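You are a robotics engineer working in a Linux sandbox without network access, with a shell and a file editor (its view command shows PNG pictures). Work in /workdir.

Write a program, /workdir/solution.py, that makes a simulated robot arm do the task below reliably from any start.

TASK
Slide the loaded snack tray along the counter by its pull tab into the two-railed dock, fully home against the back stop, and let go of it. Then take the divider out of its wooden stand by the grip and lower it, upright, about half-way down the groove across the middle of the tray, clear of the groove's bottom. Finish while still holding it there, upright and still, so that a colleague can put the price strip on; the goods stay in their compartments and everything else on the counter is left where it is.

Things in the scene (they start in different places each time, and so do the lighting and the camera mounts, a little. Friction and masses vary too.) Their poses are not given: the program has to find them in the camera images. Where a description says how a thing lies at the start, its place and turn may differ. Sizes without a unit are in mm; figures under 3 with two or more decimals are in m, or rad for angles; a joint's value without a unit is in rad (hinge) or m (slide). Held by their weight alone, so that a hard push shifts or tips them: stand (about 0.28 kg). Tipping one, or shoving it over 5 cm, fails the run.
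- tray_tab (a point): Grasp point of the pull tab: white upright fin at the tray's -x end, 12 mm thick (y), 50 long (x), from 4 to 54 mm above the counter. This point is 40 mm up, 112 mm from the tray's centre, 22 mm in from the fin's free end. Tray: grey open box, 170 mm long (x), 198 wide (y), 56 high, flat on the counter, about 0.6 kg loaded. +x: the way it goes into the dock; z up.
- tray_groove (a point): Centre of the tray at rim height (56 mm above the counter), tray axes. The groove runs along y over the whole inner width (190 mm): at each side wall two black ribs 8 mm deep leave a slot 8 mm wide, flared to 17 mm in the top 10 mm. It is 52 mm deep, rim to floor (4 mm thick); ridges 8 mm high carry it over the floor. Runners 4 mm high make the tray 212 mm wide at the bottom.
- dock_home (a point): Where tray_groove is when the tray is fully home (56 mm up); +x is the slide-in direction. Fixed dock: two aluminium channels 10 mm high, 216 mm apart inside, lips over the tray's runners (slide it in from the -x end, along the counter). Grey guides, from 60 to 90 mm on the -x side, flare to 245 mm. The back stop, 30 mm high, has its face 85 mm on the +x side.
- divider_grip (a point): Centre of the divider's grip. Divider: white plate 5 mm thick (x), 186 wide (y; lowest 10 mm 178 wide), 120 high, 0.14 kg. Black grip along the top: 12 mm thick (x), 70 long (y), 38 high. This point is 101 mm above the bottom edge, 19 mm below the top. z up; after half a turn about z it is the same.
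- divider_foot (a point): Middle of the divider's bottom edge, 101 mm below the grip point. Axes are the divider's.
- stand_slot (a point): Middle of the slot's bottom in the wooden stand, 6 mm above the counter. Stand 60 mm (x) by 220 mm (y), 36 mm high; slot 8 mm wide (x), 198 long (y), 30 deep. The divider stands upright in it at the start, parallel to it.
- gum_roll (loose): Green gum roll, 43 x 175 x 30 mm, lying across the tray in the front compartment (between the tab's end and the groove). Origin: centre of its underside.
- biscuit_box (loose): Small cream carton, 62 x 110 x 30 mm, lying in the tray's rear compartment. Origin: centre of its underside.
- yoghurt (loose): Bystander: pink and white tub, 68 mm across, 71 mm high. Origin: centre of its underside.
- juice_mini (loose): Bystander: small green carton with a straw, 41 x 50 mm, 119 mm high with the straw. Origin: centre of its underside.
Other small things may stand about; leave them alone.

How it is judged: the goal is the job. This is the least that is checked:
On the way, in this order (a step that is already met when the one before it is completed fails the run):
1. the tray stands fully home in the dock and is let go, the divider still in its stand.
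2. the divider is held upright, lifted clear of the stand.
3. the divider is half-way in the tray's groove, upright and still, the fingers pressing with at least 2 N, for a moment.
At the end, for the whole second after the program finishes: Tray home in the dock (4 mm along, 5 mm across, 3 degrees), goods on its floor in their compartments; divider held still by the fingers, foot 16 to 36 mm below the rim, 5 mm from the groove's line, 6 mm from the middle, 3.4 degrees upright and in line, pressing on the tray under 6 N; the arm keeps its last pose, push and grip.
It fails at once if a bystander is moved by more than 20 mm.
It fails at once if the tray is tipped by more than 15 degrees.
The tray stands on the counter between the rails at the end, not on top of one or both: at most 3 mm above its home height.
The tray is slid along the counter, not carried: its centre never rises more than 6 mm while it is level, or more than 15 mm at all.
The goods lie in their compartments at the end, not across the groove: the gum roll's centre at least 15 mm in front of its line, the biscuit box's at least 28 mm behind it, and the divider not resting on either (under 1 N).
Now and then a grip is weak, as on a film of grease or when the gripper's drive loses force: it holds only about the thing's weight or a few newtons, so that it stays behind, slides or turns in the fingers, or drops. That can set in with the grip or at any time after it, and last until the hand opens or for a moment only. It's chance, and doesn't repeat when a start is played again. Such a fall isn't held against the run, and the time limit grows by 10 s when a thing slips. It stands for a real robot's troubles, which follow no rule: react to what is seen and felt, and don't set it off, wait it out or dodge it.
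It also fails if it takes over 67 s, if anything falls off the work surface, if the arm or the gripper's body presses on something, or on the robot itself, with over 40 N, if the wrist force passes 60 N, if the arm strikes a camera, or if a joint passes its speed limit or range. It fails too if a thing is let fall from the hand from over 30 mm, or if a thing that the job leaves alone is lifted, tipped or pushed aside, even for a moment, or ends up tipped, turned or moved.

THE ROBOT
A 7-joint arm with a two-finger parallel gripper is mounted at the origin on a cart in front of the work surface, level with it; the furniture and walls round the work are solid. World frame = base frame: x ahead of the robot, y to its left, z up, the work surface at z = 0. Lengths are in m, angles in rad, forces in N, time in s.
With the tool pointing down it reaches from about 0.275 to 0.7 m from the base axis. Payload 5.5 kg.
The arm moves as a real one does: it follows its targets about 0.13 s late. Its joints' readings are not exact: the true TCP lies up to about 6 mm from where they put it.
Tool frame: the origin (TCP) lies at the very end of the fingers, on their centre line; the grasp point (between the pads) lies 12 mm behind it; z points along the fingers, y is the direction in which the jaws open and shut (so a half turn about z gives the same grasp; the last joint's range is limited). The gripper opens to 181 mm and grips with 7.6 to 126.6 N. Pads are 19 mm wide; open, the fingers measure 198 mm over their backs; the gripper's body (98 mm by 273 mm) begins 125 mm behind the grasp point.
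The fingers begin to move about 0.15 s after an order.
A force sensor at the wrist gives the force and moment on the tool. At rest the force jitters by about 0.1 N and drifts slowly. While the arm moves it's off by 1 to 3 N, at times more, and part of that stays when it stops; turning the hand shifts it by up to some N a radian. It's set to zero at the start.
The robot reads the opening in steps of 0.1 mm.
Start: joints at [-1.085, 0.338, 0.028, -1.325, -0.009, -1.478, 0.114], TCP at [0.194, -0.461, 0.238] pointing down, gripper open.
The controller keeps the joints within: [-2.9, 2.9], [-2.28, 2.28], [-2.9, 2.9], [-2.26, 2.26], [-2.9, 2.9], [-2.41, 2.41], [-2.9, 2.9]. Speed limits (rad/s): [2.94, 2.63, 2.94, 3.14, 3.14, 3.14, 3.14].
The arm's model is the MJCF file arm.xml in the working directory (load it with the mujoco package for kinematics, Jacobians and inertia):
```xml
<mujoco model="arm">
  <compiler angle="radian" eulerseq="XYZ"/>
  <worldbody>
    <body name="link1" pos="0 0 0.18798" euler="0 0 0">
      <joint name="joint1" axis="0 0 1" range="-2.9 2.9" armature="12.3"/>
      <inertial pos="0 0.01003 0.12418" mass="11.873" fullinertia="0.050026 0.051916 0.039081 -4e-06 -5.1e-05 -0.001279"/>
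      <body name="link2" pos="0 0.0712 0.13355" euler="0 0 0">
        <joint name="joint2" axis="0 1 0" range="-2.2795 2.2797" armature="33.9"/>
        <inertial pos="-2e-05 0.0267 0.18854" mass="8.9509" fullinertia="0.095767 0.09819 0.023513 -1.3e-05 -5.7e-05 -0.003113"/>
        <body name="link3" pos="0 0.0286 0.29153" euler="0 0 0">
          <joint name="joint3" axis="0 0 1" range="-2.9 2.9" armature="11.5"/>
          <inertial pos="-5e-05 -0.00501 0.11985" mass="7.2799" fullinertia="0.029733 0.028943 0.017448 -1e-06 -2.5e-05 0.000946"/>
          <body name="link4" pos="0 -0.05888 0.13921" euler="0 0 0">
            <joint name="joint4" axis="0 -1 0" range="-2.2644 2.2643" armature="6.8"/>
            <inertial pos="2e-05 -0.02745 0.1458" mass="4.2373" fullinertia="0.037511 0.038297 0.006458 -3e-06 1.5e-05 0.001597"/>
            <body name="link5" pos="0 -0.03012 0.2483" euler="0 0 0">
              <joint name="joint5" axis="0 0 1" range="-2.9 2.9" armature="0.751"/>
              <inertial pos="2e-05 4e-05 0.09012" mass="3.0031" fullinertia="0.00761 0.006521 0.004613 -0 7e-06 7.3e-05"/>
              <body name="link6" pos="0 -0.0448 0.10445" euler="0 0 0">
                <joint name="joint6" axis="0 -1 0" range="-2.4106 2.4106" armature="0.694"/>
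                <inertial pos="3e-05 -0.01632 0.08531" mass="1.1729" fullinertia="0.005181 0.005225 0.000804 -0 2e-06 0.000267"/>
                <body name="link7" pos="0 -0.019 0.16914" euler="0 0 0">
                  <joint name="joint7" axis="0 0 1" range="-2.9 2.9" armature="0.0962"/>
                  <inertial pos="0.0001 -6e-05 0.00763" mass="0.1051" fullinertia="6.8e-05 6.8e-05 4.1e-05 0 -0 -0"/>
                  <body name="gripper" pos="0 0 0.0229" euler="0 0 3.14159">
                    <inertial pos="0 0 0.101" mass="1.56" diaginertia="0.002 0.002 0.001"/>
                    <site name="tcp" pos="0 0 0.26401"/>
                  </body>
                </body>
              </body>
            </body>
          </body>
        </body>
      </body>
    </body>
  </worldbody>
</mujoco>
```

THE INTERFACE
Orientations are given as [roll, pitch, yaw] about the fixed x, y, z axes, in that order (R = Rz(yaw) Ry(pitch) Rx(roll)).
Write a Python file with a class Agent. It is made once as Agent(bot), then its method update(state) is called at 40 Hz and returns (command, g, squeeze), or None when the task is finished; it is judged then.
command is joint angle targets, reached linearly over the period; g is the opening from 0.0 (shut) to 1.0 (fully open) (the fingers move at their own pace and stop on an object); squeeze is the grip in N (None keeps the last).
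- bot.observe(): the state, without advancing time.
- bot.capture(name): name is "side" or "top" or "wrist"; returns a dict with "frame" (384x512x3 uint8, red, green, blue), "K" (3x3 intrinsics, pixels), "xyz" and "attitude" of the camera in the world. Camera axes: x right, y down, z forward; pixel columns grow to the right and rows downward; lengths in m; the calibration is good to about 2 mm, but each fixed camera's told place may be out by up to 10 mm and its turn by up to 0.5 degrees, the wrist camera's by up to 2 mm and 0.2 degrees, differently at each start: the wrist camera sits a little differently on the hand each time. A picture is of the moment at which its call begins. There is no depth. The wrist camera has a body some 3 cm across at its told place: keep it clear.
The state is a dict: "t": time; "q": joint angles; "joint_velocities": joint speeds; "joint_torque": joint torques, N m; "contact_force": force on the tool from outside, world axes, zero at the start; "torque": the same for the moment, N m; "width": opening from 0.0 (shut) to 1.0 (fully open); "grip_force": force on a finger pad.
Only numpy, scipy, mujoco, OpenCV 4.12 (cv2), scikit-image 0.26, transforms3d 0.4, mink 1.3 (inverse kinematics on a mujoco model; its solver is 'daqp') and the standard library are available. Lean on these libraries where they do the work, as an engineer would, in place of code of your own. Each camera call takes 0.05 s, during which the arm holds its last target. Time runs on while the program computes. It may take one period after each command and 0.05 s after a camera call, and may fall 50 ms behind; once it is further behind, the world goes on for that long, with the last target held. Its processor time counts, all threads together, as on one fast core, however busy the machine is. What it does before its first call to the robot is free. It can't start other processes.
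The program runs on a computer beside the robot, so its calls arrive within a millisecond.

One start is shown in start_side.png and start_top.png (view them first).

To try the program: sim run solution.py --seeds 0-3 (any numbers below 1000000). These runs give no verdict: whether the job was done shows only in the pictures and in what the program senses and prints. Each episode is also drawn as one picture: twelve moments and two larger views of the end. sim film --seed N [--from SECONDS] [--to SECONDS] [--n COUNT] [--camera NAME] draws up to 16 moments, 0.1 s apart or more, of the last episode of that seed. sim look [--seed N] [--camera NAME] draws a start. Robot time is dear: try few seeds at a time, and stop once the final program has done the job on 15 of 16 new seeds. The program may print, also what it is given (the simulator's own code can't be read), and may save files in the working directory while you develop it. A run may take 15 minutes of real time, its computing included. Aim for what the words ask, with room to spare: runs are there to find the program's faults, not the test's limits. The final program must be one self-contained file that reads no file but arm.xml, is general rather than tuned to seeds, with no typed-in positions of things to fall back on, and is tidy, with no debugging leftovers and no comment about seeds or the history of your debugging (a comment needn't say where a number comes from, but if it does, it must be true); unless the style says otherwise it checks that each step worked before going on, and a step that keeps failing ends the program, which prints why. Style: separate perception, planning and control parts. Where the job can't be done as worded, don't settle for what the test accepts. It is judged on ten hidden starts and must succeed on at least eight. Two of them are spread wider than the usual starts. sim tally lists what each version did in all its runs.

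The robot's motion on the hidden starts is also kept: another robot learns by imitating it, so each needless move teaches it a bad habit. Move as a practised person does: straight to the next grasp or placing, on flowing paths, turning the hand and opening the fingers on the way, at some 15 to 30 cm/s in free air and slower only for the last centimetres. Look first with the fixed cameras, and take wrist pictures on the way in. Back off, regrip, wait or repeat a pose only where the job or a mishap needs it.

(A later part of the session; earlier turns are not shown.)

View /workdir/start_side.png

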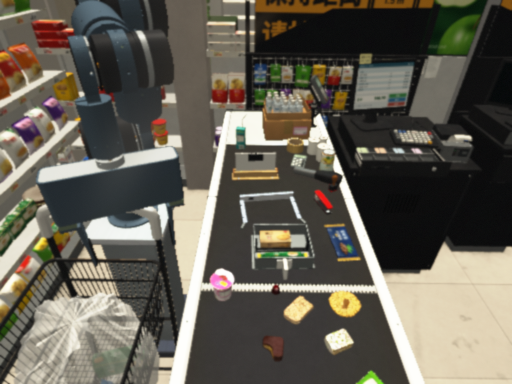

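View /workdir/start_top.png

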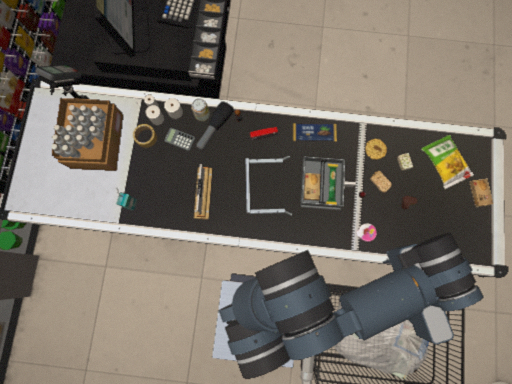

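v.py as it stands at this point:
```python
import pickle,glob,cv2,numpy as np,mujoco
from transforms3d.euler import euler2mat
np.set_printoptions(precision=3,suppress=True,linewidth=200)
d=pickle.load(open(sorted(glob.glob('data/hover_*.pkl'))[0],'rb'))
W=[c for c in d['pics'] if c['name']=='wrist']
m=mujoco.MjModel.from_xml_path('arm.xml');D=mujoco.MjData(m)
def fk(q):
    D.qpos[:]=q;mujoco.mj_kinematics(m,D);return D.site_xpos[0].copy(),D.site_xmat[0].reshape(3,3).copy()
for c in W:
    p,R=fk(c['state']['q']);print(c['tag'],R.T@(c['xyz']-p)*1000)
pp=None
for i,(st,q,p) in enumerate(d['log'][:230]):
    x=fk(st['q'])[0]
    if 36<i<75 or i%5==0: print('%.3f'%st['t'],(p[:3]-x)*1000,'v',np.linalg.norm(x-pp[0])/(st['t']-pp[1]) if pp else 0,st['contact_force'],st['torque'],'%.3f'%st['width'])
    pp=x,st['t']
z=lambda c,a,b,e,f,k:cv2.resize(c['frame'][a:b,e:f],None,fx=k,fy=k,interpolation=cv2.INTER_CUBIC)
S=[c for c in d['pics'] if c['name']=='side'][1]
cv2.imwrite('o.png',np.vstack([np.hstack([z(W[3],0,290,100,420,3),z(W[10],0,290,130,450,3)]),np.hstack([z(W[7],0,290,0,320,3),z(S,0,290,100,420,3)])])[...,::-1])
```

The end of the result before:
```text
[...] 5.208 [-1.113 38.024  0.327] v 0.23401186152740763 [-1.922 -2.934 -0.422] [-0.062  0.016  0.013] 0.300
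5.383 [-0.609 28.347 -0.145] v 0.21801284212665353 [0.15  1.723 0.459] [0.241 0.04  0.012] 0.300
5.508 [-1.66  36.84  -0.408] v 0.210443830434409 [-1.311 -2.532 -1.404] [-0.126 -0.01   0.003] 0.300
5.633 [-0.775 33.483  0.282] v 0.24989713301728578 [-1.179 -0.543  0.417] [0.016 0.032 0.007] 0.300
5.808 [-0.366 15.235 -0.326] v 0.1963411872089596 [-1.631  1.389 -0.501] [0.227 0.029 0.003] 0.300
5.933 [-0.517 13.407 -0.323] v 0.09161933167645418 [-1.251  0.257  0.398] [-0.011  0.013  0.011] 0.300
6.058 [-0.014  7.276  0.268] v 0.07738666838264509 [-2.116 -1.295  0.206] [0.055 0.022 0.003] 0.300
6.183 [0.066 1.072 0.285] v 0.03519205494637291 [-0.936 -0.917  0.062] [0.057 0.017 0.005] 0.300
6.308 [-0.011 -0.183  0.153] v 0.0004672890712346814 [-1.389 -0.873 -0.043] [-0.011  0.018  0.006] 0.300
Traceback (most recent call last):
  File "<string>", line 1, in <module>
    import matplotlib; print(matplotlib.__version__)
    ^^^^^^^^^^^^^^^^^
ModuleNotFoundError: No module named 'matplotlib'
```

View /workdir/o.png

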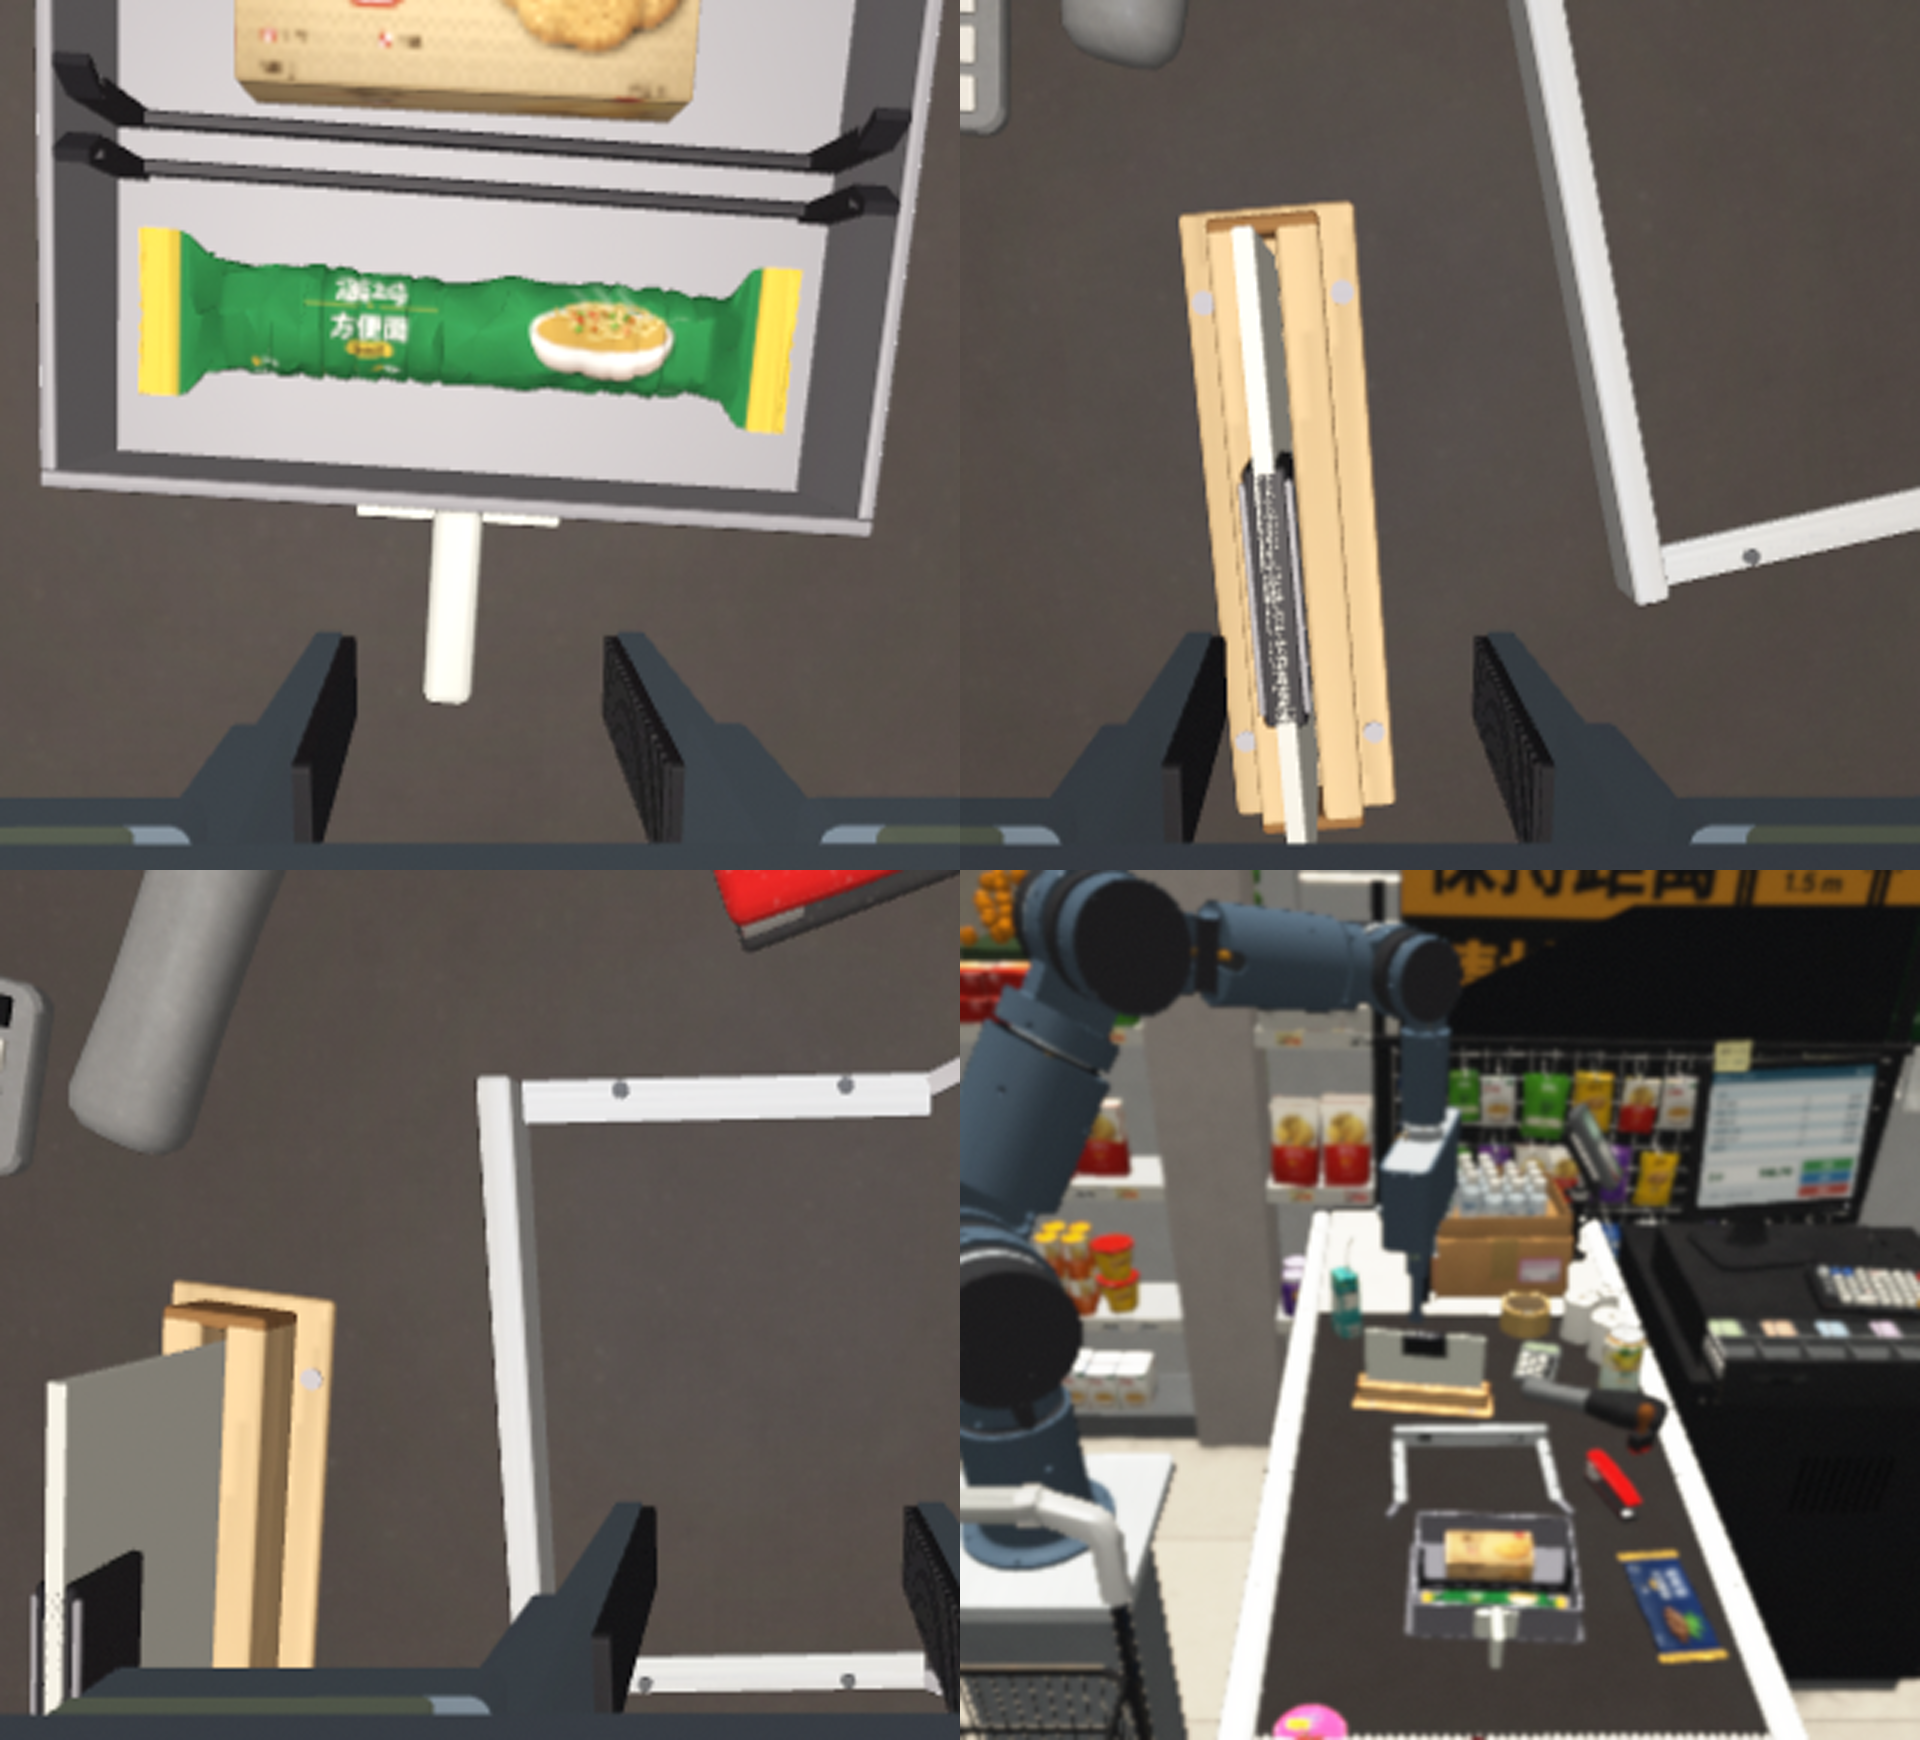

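```bash
cd /workdir; cat > v.py <<'E'
import pickle,glob,cv2,numpy as np,mujoco
from scipy.optimize import least_squares
from scipy.signal import lfilter
np.set_printoptions(precision=3,suppress=True,linewidth=200)
m=mujoco.MjModel.from_xml_path('arm.xml');D=mujoco.MjData(m)
def fk(q):
    D.qpos[:]=q;mujoco.mj_kinematics(m,D);return D.site_xpos[0].copy()
for f in sorted(glob.glob('data/hover_*.pkl')):
  d=pickle.load(open(f,'rb'));L=d['log'][1:]
  t=np.array([l[0]['t'] for l in L]);q=np.array([l[0]['q'] for l in L]);c=np.array([l[1] for l in L])
  tc=t+0.025; tt=np.arange(t[0],t[-1],0.001)
  # command knots
  kt=[t[0]];kc=[q[0]]
  for i in range(len(t)):
    nxt=t[i+1] if i+1<len(t) else t[i]+.025
    kt+= [t[i]+0.025]; kc+=[c[i]]
    if nxt-t[i]>0.03: kt+=[nxt];kc+=[c[i]]
  kc=np.array(kc)
  def sim(p,j):
    u=np.interp(tt-p[0],kt,kc[:,j])-q[0,j];w,z=p[1],p[2];h=.001
    y=lfilter([w*w*h*h],[1+2*z*w*h+w*w*h*h,-2-2*z*w*h,1],u);return np.interp(t,tt,y)+q[0,j]
  Q=[]
  for j in range(7):
    r=least_squares(lambda p:(sim(p,j)-q[:,j])*1e3,[0.03,20,1.]);print(j,r.x,'lag',r.x[0]+2*r.x[2]/r.x[1],'rms',r.fun.std(),'range',np.ptp(q[:,j]))
    Q.append(sim([0.03,20,1.],j) )
  Q=np.array(Q).T
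  if f==sorted(glob.glob('data/hover_*.pkl'))[0]:
    for i in range(140,235,4): print('%.2f'%t[i],(q[i]-Q[i])*1e3,(fk(q[i])-fk(Q[i]))*1e3,L[i][0]['joint_velocities'][[0,1,3,5]])
E
python v.py
```

```text
0 [ 0.042 18.373  0.782] lag 0.1270970012909192 rms 1.011585871941699 range 1.6779951307711656
1 [ 0.054 14.904  0.638] lag 0.1400392207940335 rms 2.2093289228709256 range 0.4541028224837091
2 [ 0.032 16.164  0.699] lag 0.11811103169537115 rms 0.750250347804553 range 0.028874168094792253
3 [ 0.075 92.561  3.046] lag 0.14114830917702248 rms 3.8125221627943215 range 0.5766363926320744
4 [  0.05  728.046  55.632] lag 0.20306155224074435 rms 0.4714794773588251 range 0.009934622170441469
5 [  0.062 201.022   8.164] lag 0.14322721921742235 rms 2.0162662441750667 range 0.4335890100814894
6 [  0.047 168.548   6.729] lag 0.12707156164476724 rms 1.5871062946603325 range 2.689702330459398
4.06 [ 0.008  0.113 -0.6    1.82  -0.138 -1.295 -0.05 ] [ 0.153 -0.503  0.625] [-0.     0.046 -0.113  0.155]
4.16 [ 0.022  0.298 -0.626  1.617 -0.127 -1.183 -0.061] [ 0.057 -0.475  0.435] [ 0.001  0.011 -0.03   0.044]
4.26 [ 0.027 -0.226 -0.645  1.909 -0.122 -0.924 -0.059] [ 0.437 -0.606  0.877] [-0.001  0.001 -0.005  0.015]
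4.36 [ 0.029 -0.358 -0.648  1.541 -0.117 -0.598 -0.062] [ 0.419 -0.599  0.837] [ 0.     0.001 -0.007  0.003]
4.51 [ 0.022 -0.385 -0.652  0.699 -0.113 -0.307 -0.064] [ 0.115 -0.505  0.567] [ 0.002  0.001 -0.004  0.002]
4.61 [-0.05  -0.333 -0.645  0.475 -0.116 -0.186 -0.139] [ 0.022 -0.521  0.456] [-0.001 -0.    -0.005  0.004]
4.71 [-0.972  0.652 -0.653  0.613 -0.139 -0.051 -1.438] [-0.31  -1.057 -0.133] [ 0.016 -0.002 -0.038  0.02 ]
4.81 [-1.655  4.336 -0.628  0.585 -0.161  0.186 -2.551] [-1.232 -1.216 -2.525] [ 0.076 -0.01  -0.114  0.056]
4.91 [-1.536  7.081 -0.59  -0.284 -0.19   0.435 -1.064] [-2.17  -0.839 -4.573] [ 0.153 -0.104 -0.204  0.093]
5.01 [-0.734  4.977 -0.559 -1.108  0.476  0.715  0.094] [-1.712 -0.142 -3.52 ] [ 0.234 -0.183 -0.281  0.133]
5.11 [ 0.404  1.297 -0.546 -1.69   0.57   0.892  0.71 ] [-0.829  0.382 -1.368] [ 0.309 -0.205 -0.334  0.155]
5.21 [ 1.169 -0.533 -0.535 -2.086  0.566  0.924  0.952] [-0.477  0.764 -0.349] [ 0.369 -0.198 -0.355  0.162]
5.36 [ 1.564 -1.068 -0.454 -2.212  0.641  0.391 -0.5  ] [-0.644  1.069 -0.077] [ 0.377 -0.163 -0.283  0.115]
5.46 [ 1.097 -1.258 -0.605 -0.351  0.582 -0.402 -1.99 ] [-0.035  0.55   0.672] [ 0.301 -0.104 -0.189  0.105]
5.56 [ 0.515 -0.287 -0.613 -0.738  0.617  0.471  0.571] [-0.181  0.213 -0.05 ] [ 0.4   -0.113 -0.231  0.098]
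5.66 [ 2.041 -0.7   -0.609 -2.025  0.65   0.481  1.041] [-0.703  1.161 -0.232] [ 0.406 -0.103 -0.177  0.075]
5.81 [ 3.619 -1.496 -0.573 -1.748  0.706  0.307 -0.176] [-0.408  2.095  0.323] [ 0.275 -0.048 -0.082  0.035]
5.91 [ 2.506 -1.02  -0.671 -0.639  0.672  0.015 -1.112] [-0.109  1.354  0.416] [ 0.155 -0.013 -0.037  0.024]
6.01 [ 0.978  0.034 -0.667 -0.254  0.684  0.141  0.273] [-0.153  0.452 -0.082] [ 0.147 -0.012 -0.035  0.015]
6.11 [ 0.95   0.361 -0.448 -0.358  0.685  0.079  0.338] [-0.307  0.562 -0.33 ] [ 0.093 -0.01  -0.018  0.008]
6.21 [ 0.797  0.22   0.343 -0.156  0.685  0.066  0.119] [-0.099  0.968 -0.254] [ 0.03  -0.004 -0.004  0.003]
6.31 [-0.055  0.152  0.378  0.035  0.676  0.032  0.008] [-0.001  0.488 -0.153] [ 0.    -0.     0.001  0.   ]
6.41 [-0.479  0.184  0.379  0.061  0.677  0.013  0.01 ] [-0.012  0.238 -0.164] [-0.001  0.    -0.002  0.001]
6.51 [-0.555  0.191  0.38   0.039  0.679  0.007  0.019] [-0.03   0.193 -0.176] [ 0.     0.001  0.    -0.001]
0 [ 0.039 17.41   0.776] lag 0.12762297773747042 rms 0.9935100594383918 range 1.9690945696641977
1 [ 0.072 19.296  0.712] lag 0.14543377213235545 rms 3.198245915768277 range 0.4546825329365921
2 [ 0.032 16.292  0.703] lag 0.11852508100622561 rms 0.8094718383530772 range 0.02885921892105521
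3 [ 0.064 32.542  1.208] lag 0.1380456438746241 rms 3.0887076836296457 range 0.6192839230358255
4 [  0.051 414.058  31.264] lag 0.2016126791799588 rms 0.42721817899590625 range 0.009809797424437928
5 [  0.06  163.817   6.183] lag 0.13597698726475746 rms 1.943150427278425 range 0.42112116251634313
6 [  0.047 159.515   6.371] lag 0.12734058907441403 rms 1.5747982026822267 range 2.650139512229152
```

```bash
cd /workdir; cat > plot.py <<'E'
import cv2,numpy as np
COL=[(200,0,0),(0,140,0),(0,0,220),(0,150,200),(150,0,150),(90,90,90),(200,150,0)]
def plot(t,panels,fn='o.png',W=1700,H=230,marks=()):
    out=[]
    for name,Y in panels:
        Y=np.array(Y,float).reshape(len(t),-1);im=np.full((H,W,3),255,np.uint8);lo,hi=np.nanmin(Y),np.nanmax(Y);hi+=1e-9
        X=lambda x:(60+(x-t[0])/(t[-1]-t[0])*(W-70));F=lambda y:H-12-(y-lo)/(hi-lo)*(H-24)
        st=10**np.floor(np.log10((hi-lo)/2));st*= 5 if (hi-lo)/st>14 else 2 if (hi-lo)/st>7 else 1
        for y in np.arange(np.ceil(lo/st)*st,hi,st): cv2.line(im,(60,int(F(y))),(W,int(F(y))),(225,)*3);cv2.putText(im,'%.4g'%round(y,6),(2,int(F(y))+4),0,.4,(0,0,0))
        for x in np.arange(np.ceil(t[0]),t[-1]): cv2.line(im,(int(X(x)),0),(int(X(x)),H),(225,)*3);cv2.putText(im,'%d'%x,(int(X(x)),H-2),0,.4,(0,0,0))
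        for x in marks: cv2.line(im,(int(X(x)),0),(int(X(x)),8),(0,0,0))
        for j in range(Y.shape[1]): cv2.polylines(im,[np.c_[X(t),F(Y[:,j])].astype(np.int32)],False,COL[j%7],1,cv2.LINE_AA)
        cv2.putText(im,name,(70,18),0,.5,(0,0,0));out.append(im)
    cv2.imwrite(fn,np.vstack(out))
E
cat >> v.py <<'E'
from plot import plot
Q=np.array([sim([0.045,18.5,.77],j) for j in range(7)]).T
g=[]
for x in q:
    D.qpos[:]=x;mujoco.mj_forward(m,D);g.append(D.qfrc_bias.copy())
tau=np.array([l[0]['joint_torque'] for l in L])-np.array(g);v=np.array([l[0]['joint_velocities'] for l in L])
J=[0,1,3,5]
plot(t,[('err j1 j2 j4 j6',(Q-q)[:,J]*1e3),('vref',np.gradient(Q,t,axis=0)[:,J]),('v',v[:,J]),('tau',tau[:,J]),('xyz err',[(fk(a)-fk(b))*1e3 for a,b in zip(q,Q)])],H=300)
E
python v.py >/dev/null
```

View /workdir/o.png

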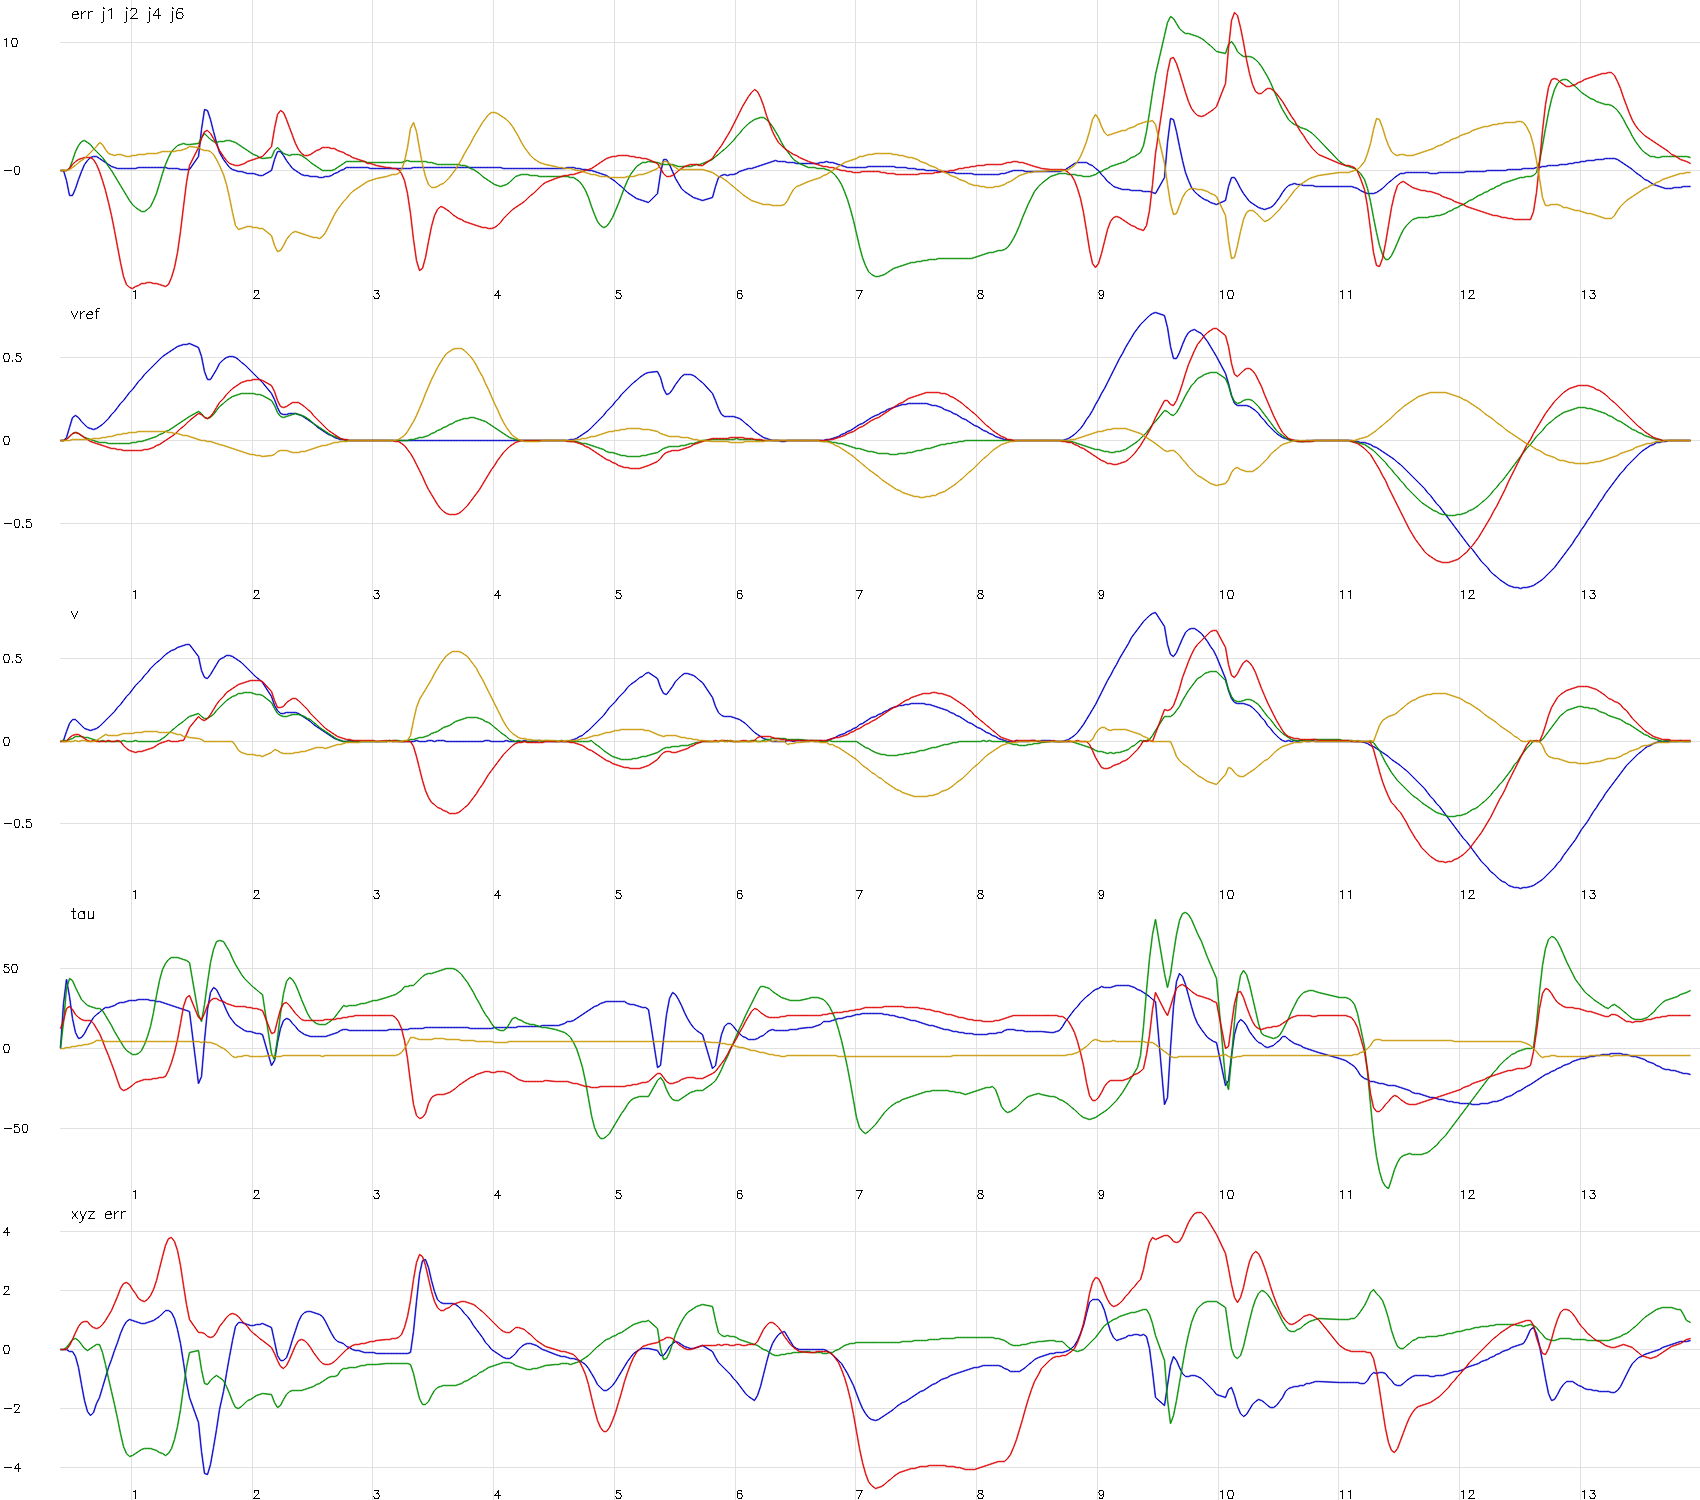

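```bash
cd /workdir; cat >> v.py <<'E'
Ms=[]
for x in q:
    D.qpos[:]=x;mujoco.mj_forward(m,D);M=np.zeros((7,7));mujoco.mj_fullM(m,M,D.qM) if hasattr(D,'qM') else mujoco.mj_fullM(m,D,M);Ms.append(M)
Ms=np.array(Ms)
def full(p,j):
    u=np.interp(tt-p[0],kt,kc[:,j])-q[0,j];w,z=p[1],p[2];h=.001
    y=lfilter([w*w*h*h],[1+2*z*w*h+w*w*h*h,-2-2*z*w*h,1],u);yd=np.gradient(y,h);ydd=np.gradient(yd,h)
    return [np.interp(t,tt,a) for a in (y+q[0,j],yd,ydd,u+q[0,j],np.gradient(u,h))]
P=[]
for j in (0,1,3,5):
    def res(p,ret=False):
        r,rd,rdd,u,ud=full(p,j)
        A=np.c_[r-q[:,j],rd-v[:,j],rdd,v[:,j]];dA=np.diff(A,axis=0);dy=np.diff(tau[:,j]);dA=np.c_[dA,(r-q[:,j])[1:]*np.diff(t)]
        k=np.linalg.lstsq(dA,dy,rcond=None)[0]
        return (k,tau[:,j]-A@k[:4],(r-q[:,j])*1e3) if ret else dy-dA@k
    r=least_squares(res,[.04,18,.8],loss='soft_l1',x_scale=[.01,5,.2]);k,I,e=res(r.x,True);print('ID',j,r.x,k,r.fun.std(),Ms[:,j,j].mean())
    P.append(('j%d I, e, 10v'%(j+1),np.c_[I,e,10*v[:,j]]))
plot(t,P,H=350)
E
python v.py | grep ID
```

View /workdir/o.png

```text
Traceback (most recent call last):
  File "/workdir/v.py", line 39, in <module>
    D.qpos[:]=x;mujoco.mj_forward(m,D);M=np.zeros((7,7));mujoco.mj_fullM(m,M,D.qM) if hasattr(D,'qM') else mujoco.mj_fullM(m,D,M);Ms.append(M)
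                                                         ~~~~~~~~~~~~~~~^^^^^^^^^^
TypeError: mj_fullM(): incompatible function arguments. The following argument types are supported:
    1. (m: mujoco._structs.MjModel, d: mujoco._structs.MjData, dst: typing.Annotated[numpy.typing.NDArray[numpy.float64], "[m, n]", "flags.writeable", "flags.c_contiguous"]) -> None

Invoked with: <mujoco._structs.MjModel object at 0x7fe91ef47370>, array([[0., 0., 0., 0., 0., 0., 0.],
       [0., 0., 0., 0., 0., 0., 0.],
       [0., 0., 0., 0., 0., 0., 0.],
       [0., 0., 0., 0., 0., 0., 0.],
       [0., 0., 0., 0., 0., 0., 0.],
       [0., 0., 0., 0., 0., 0., 0.],
       [0., 0., 0., 0., 0., 0., 0.]]), array([14.527, 38.571, -0.458, 12.572,  0.432,  1.304,  7.822,  0.011, -1.073,  0.025,  0.919, -0.068,  0.254,  0.084,  0.283,  0.847, -0.003,  0.171,  0.085,  0.062,  0.033,  0.097, -0.   ,  0.   ,
        0.   , -0.001, -0.   , -0.001])
```

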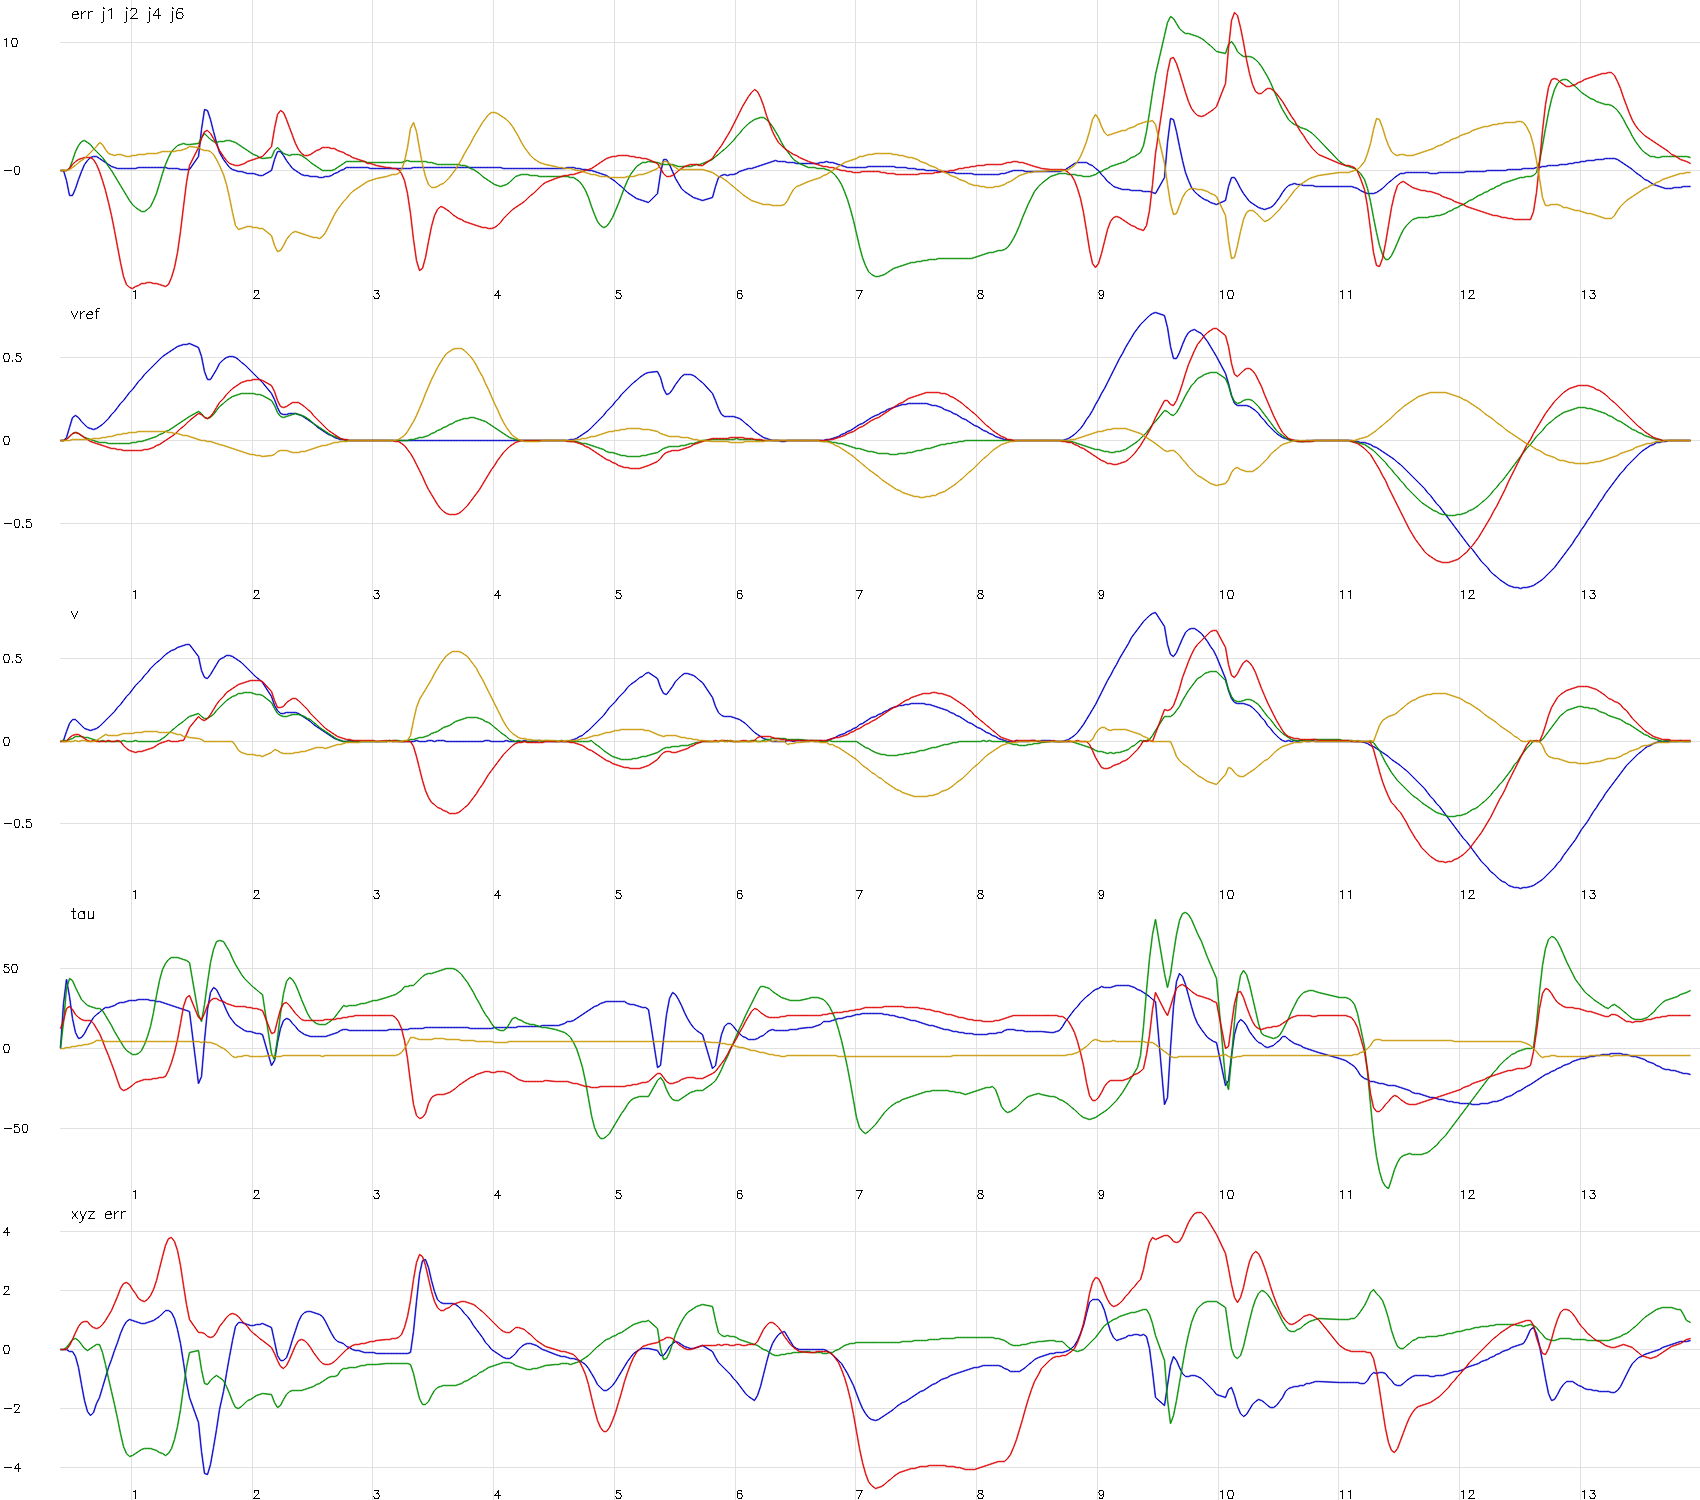

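```bash
cd /workdir; sed -i "s/mujoco.mj_fullM(m,M,D.qM) if hasattr(D,'qM') else //" v.py; python v.py | grep ID
```

View /workdir/o.png

```text
ID 0 [ 0.035 17.487  0.82 ] [3779.631 -479.535    4.742   12.37  8368.865] 2.1938878454089616 15.537860840026823
ID 1 [0.017 9.056 0.503] [6073.758  522.932   69.87   123.916 6398.702] 1.8977731375604312 38.91505641417962
ID 3 [-0.004 43.387  2.612] [3921.004   88.248   -4.387  -61.028 3600.026] 0.8399316362733383 7.860362308681093
ID 5 [  0.026 387.754  18.196] [1264.138   17.546    0.559   -8.804 1294.913] 0.15803672879027253 0.8470742640708707
```

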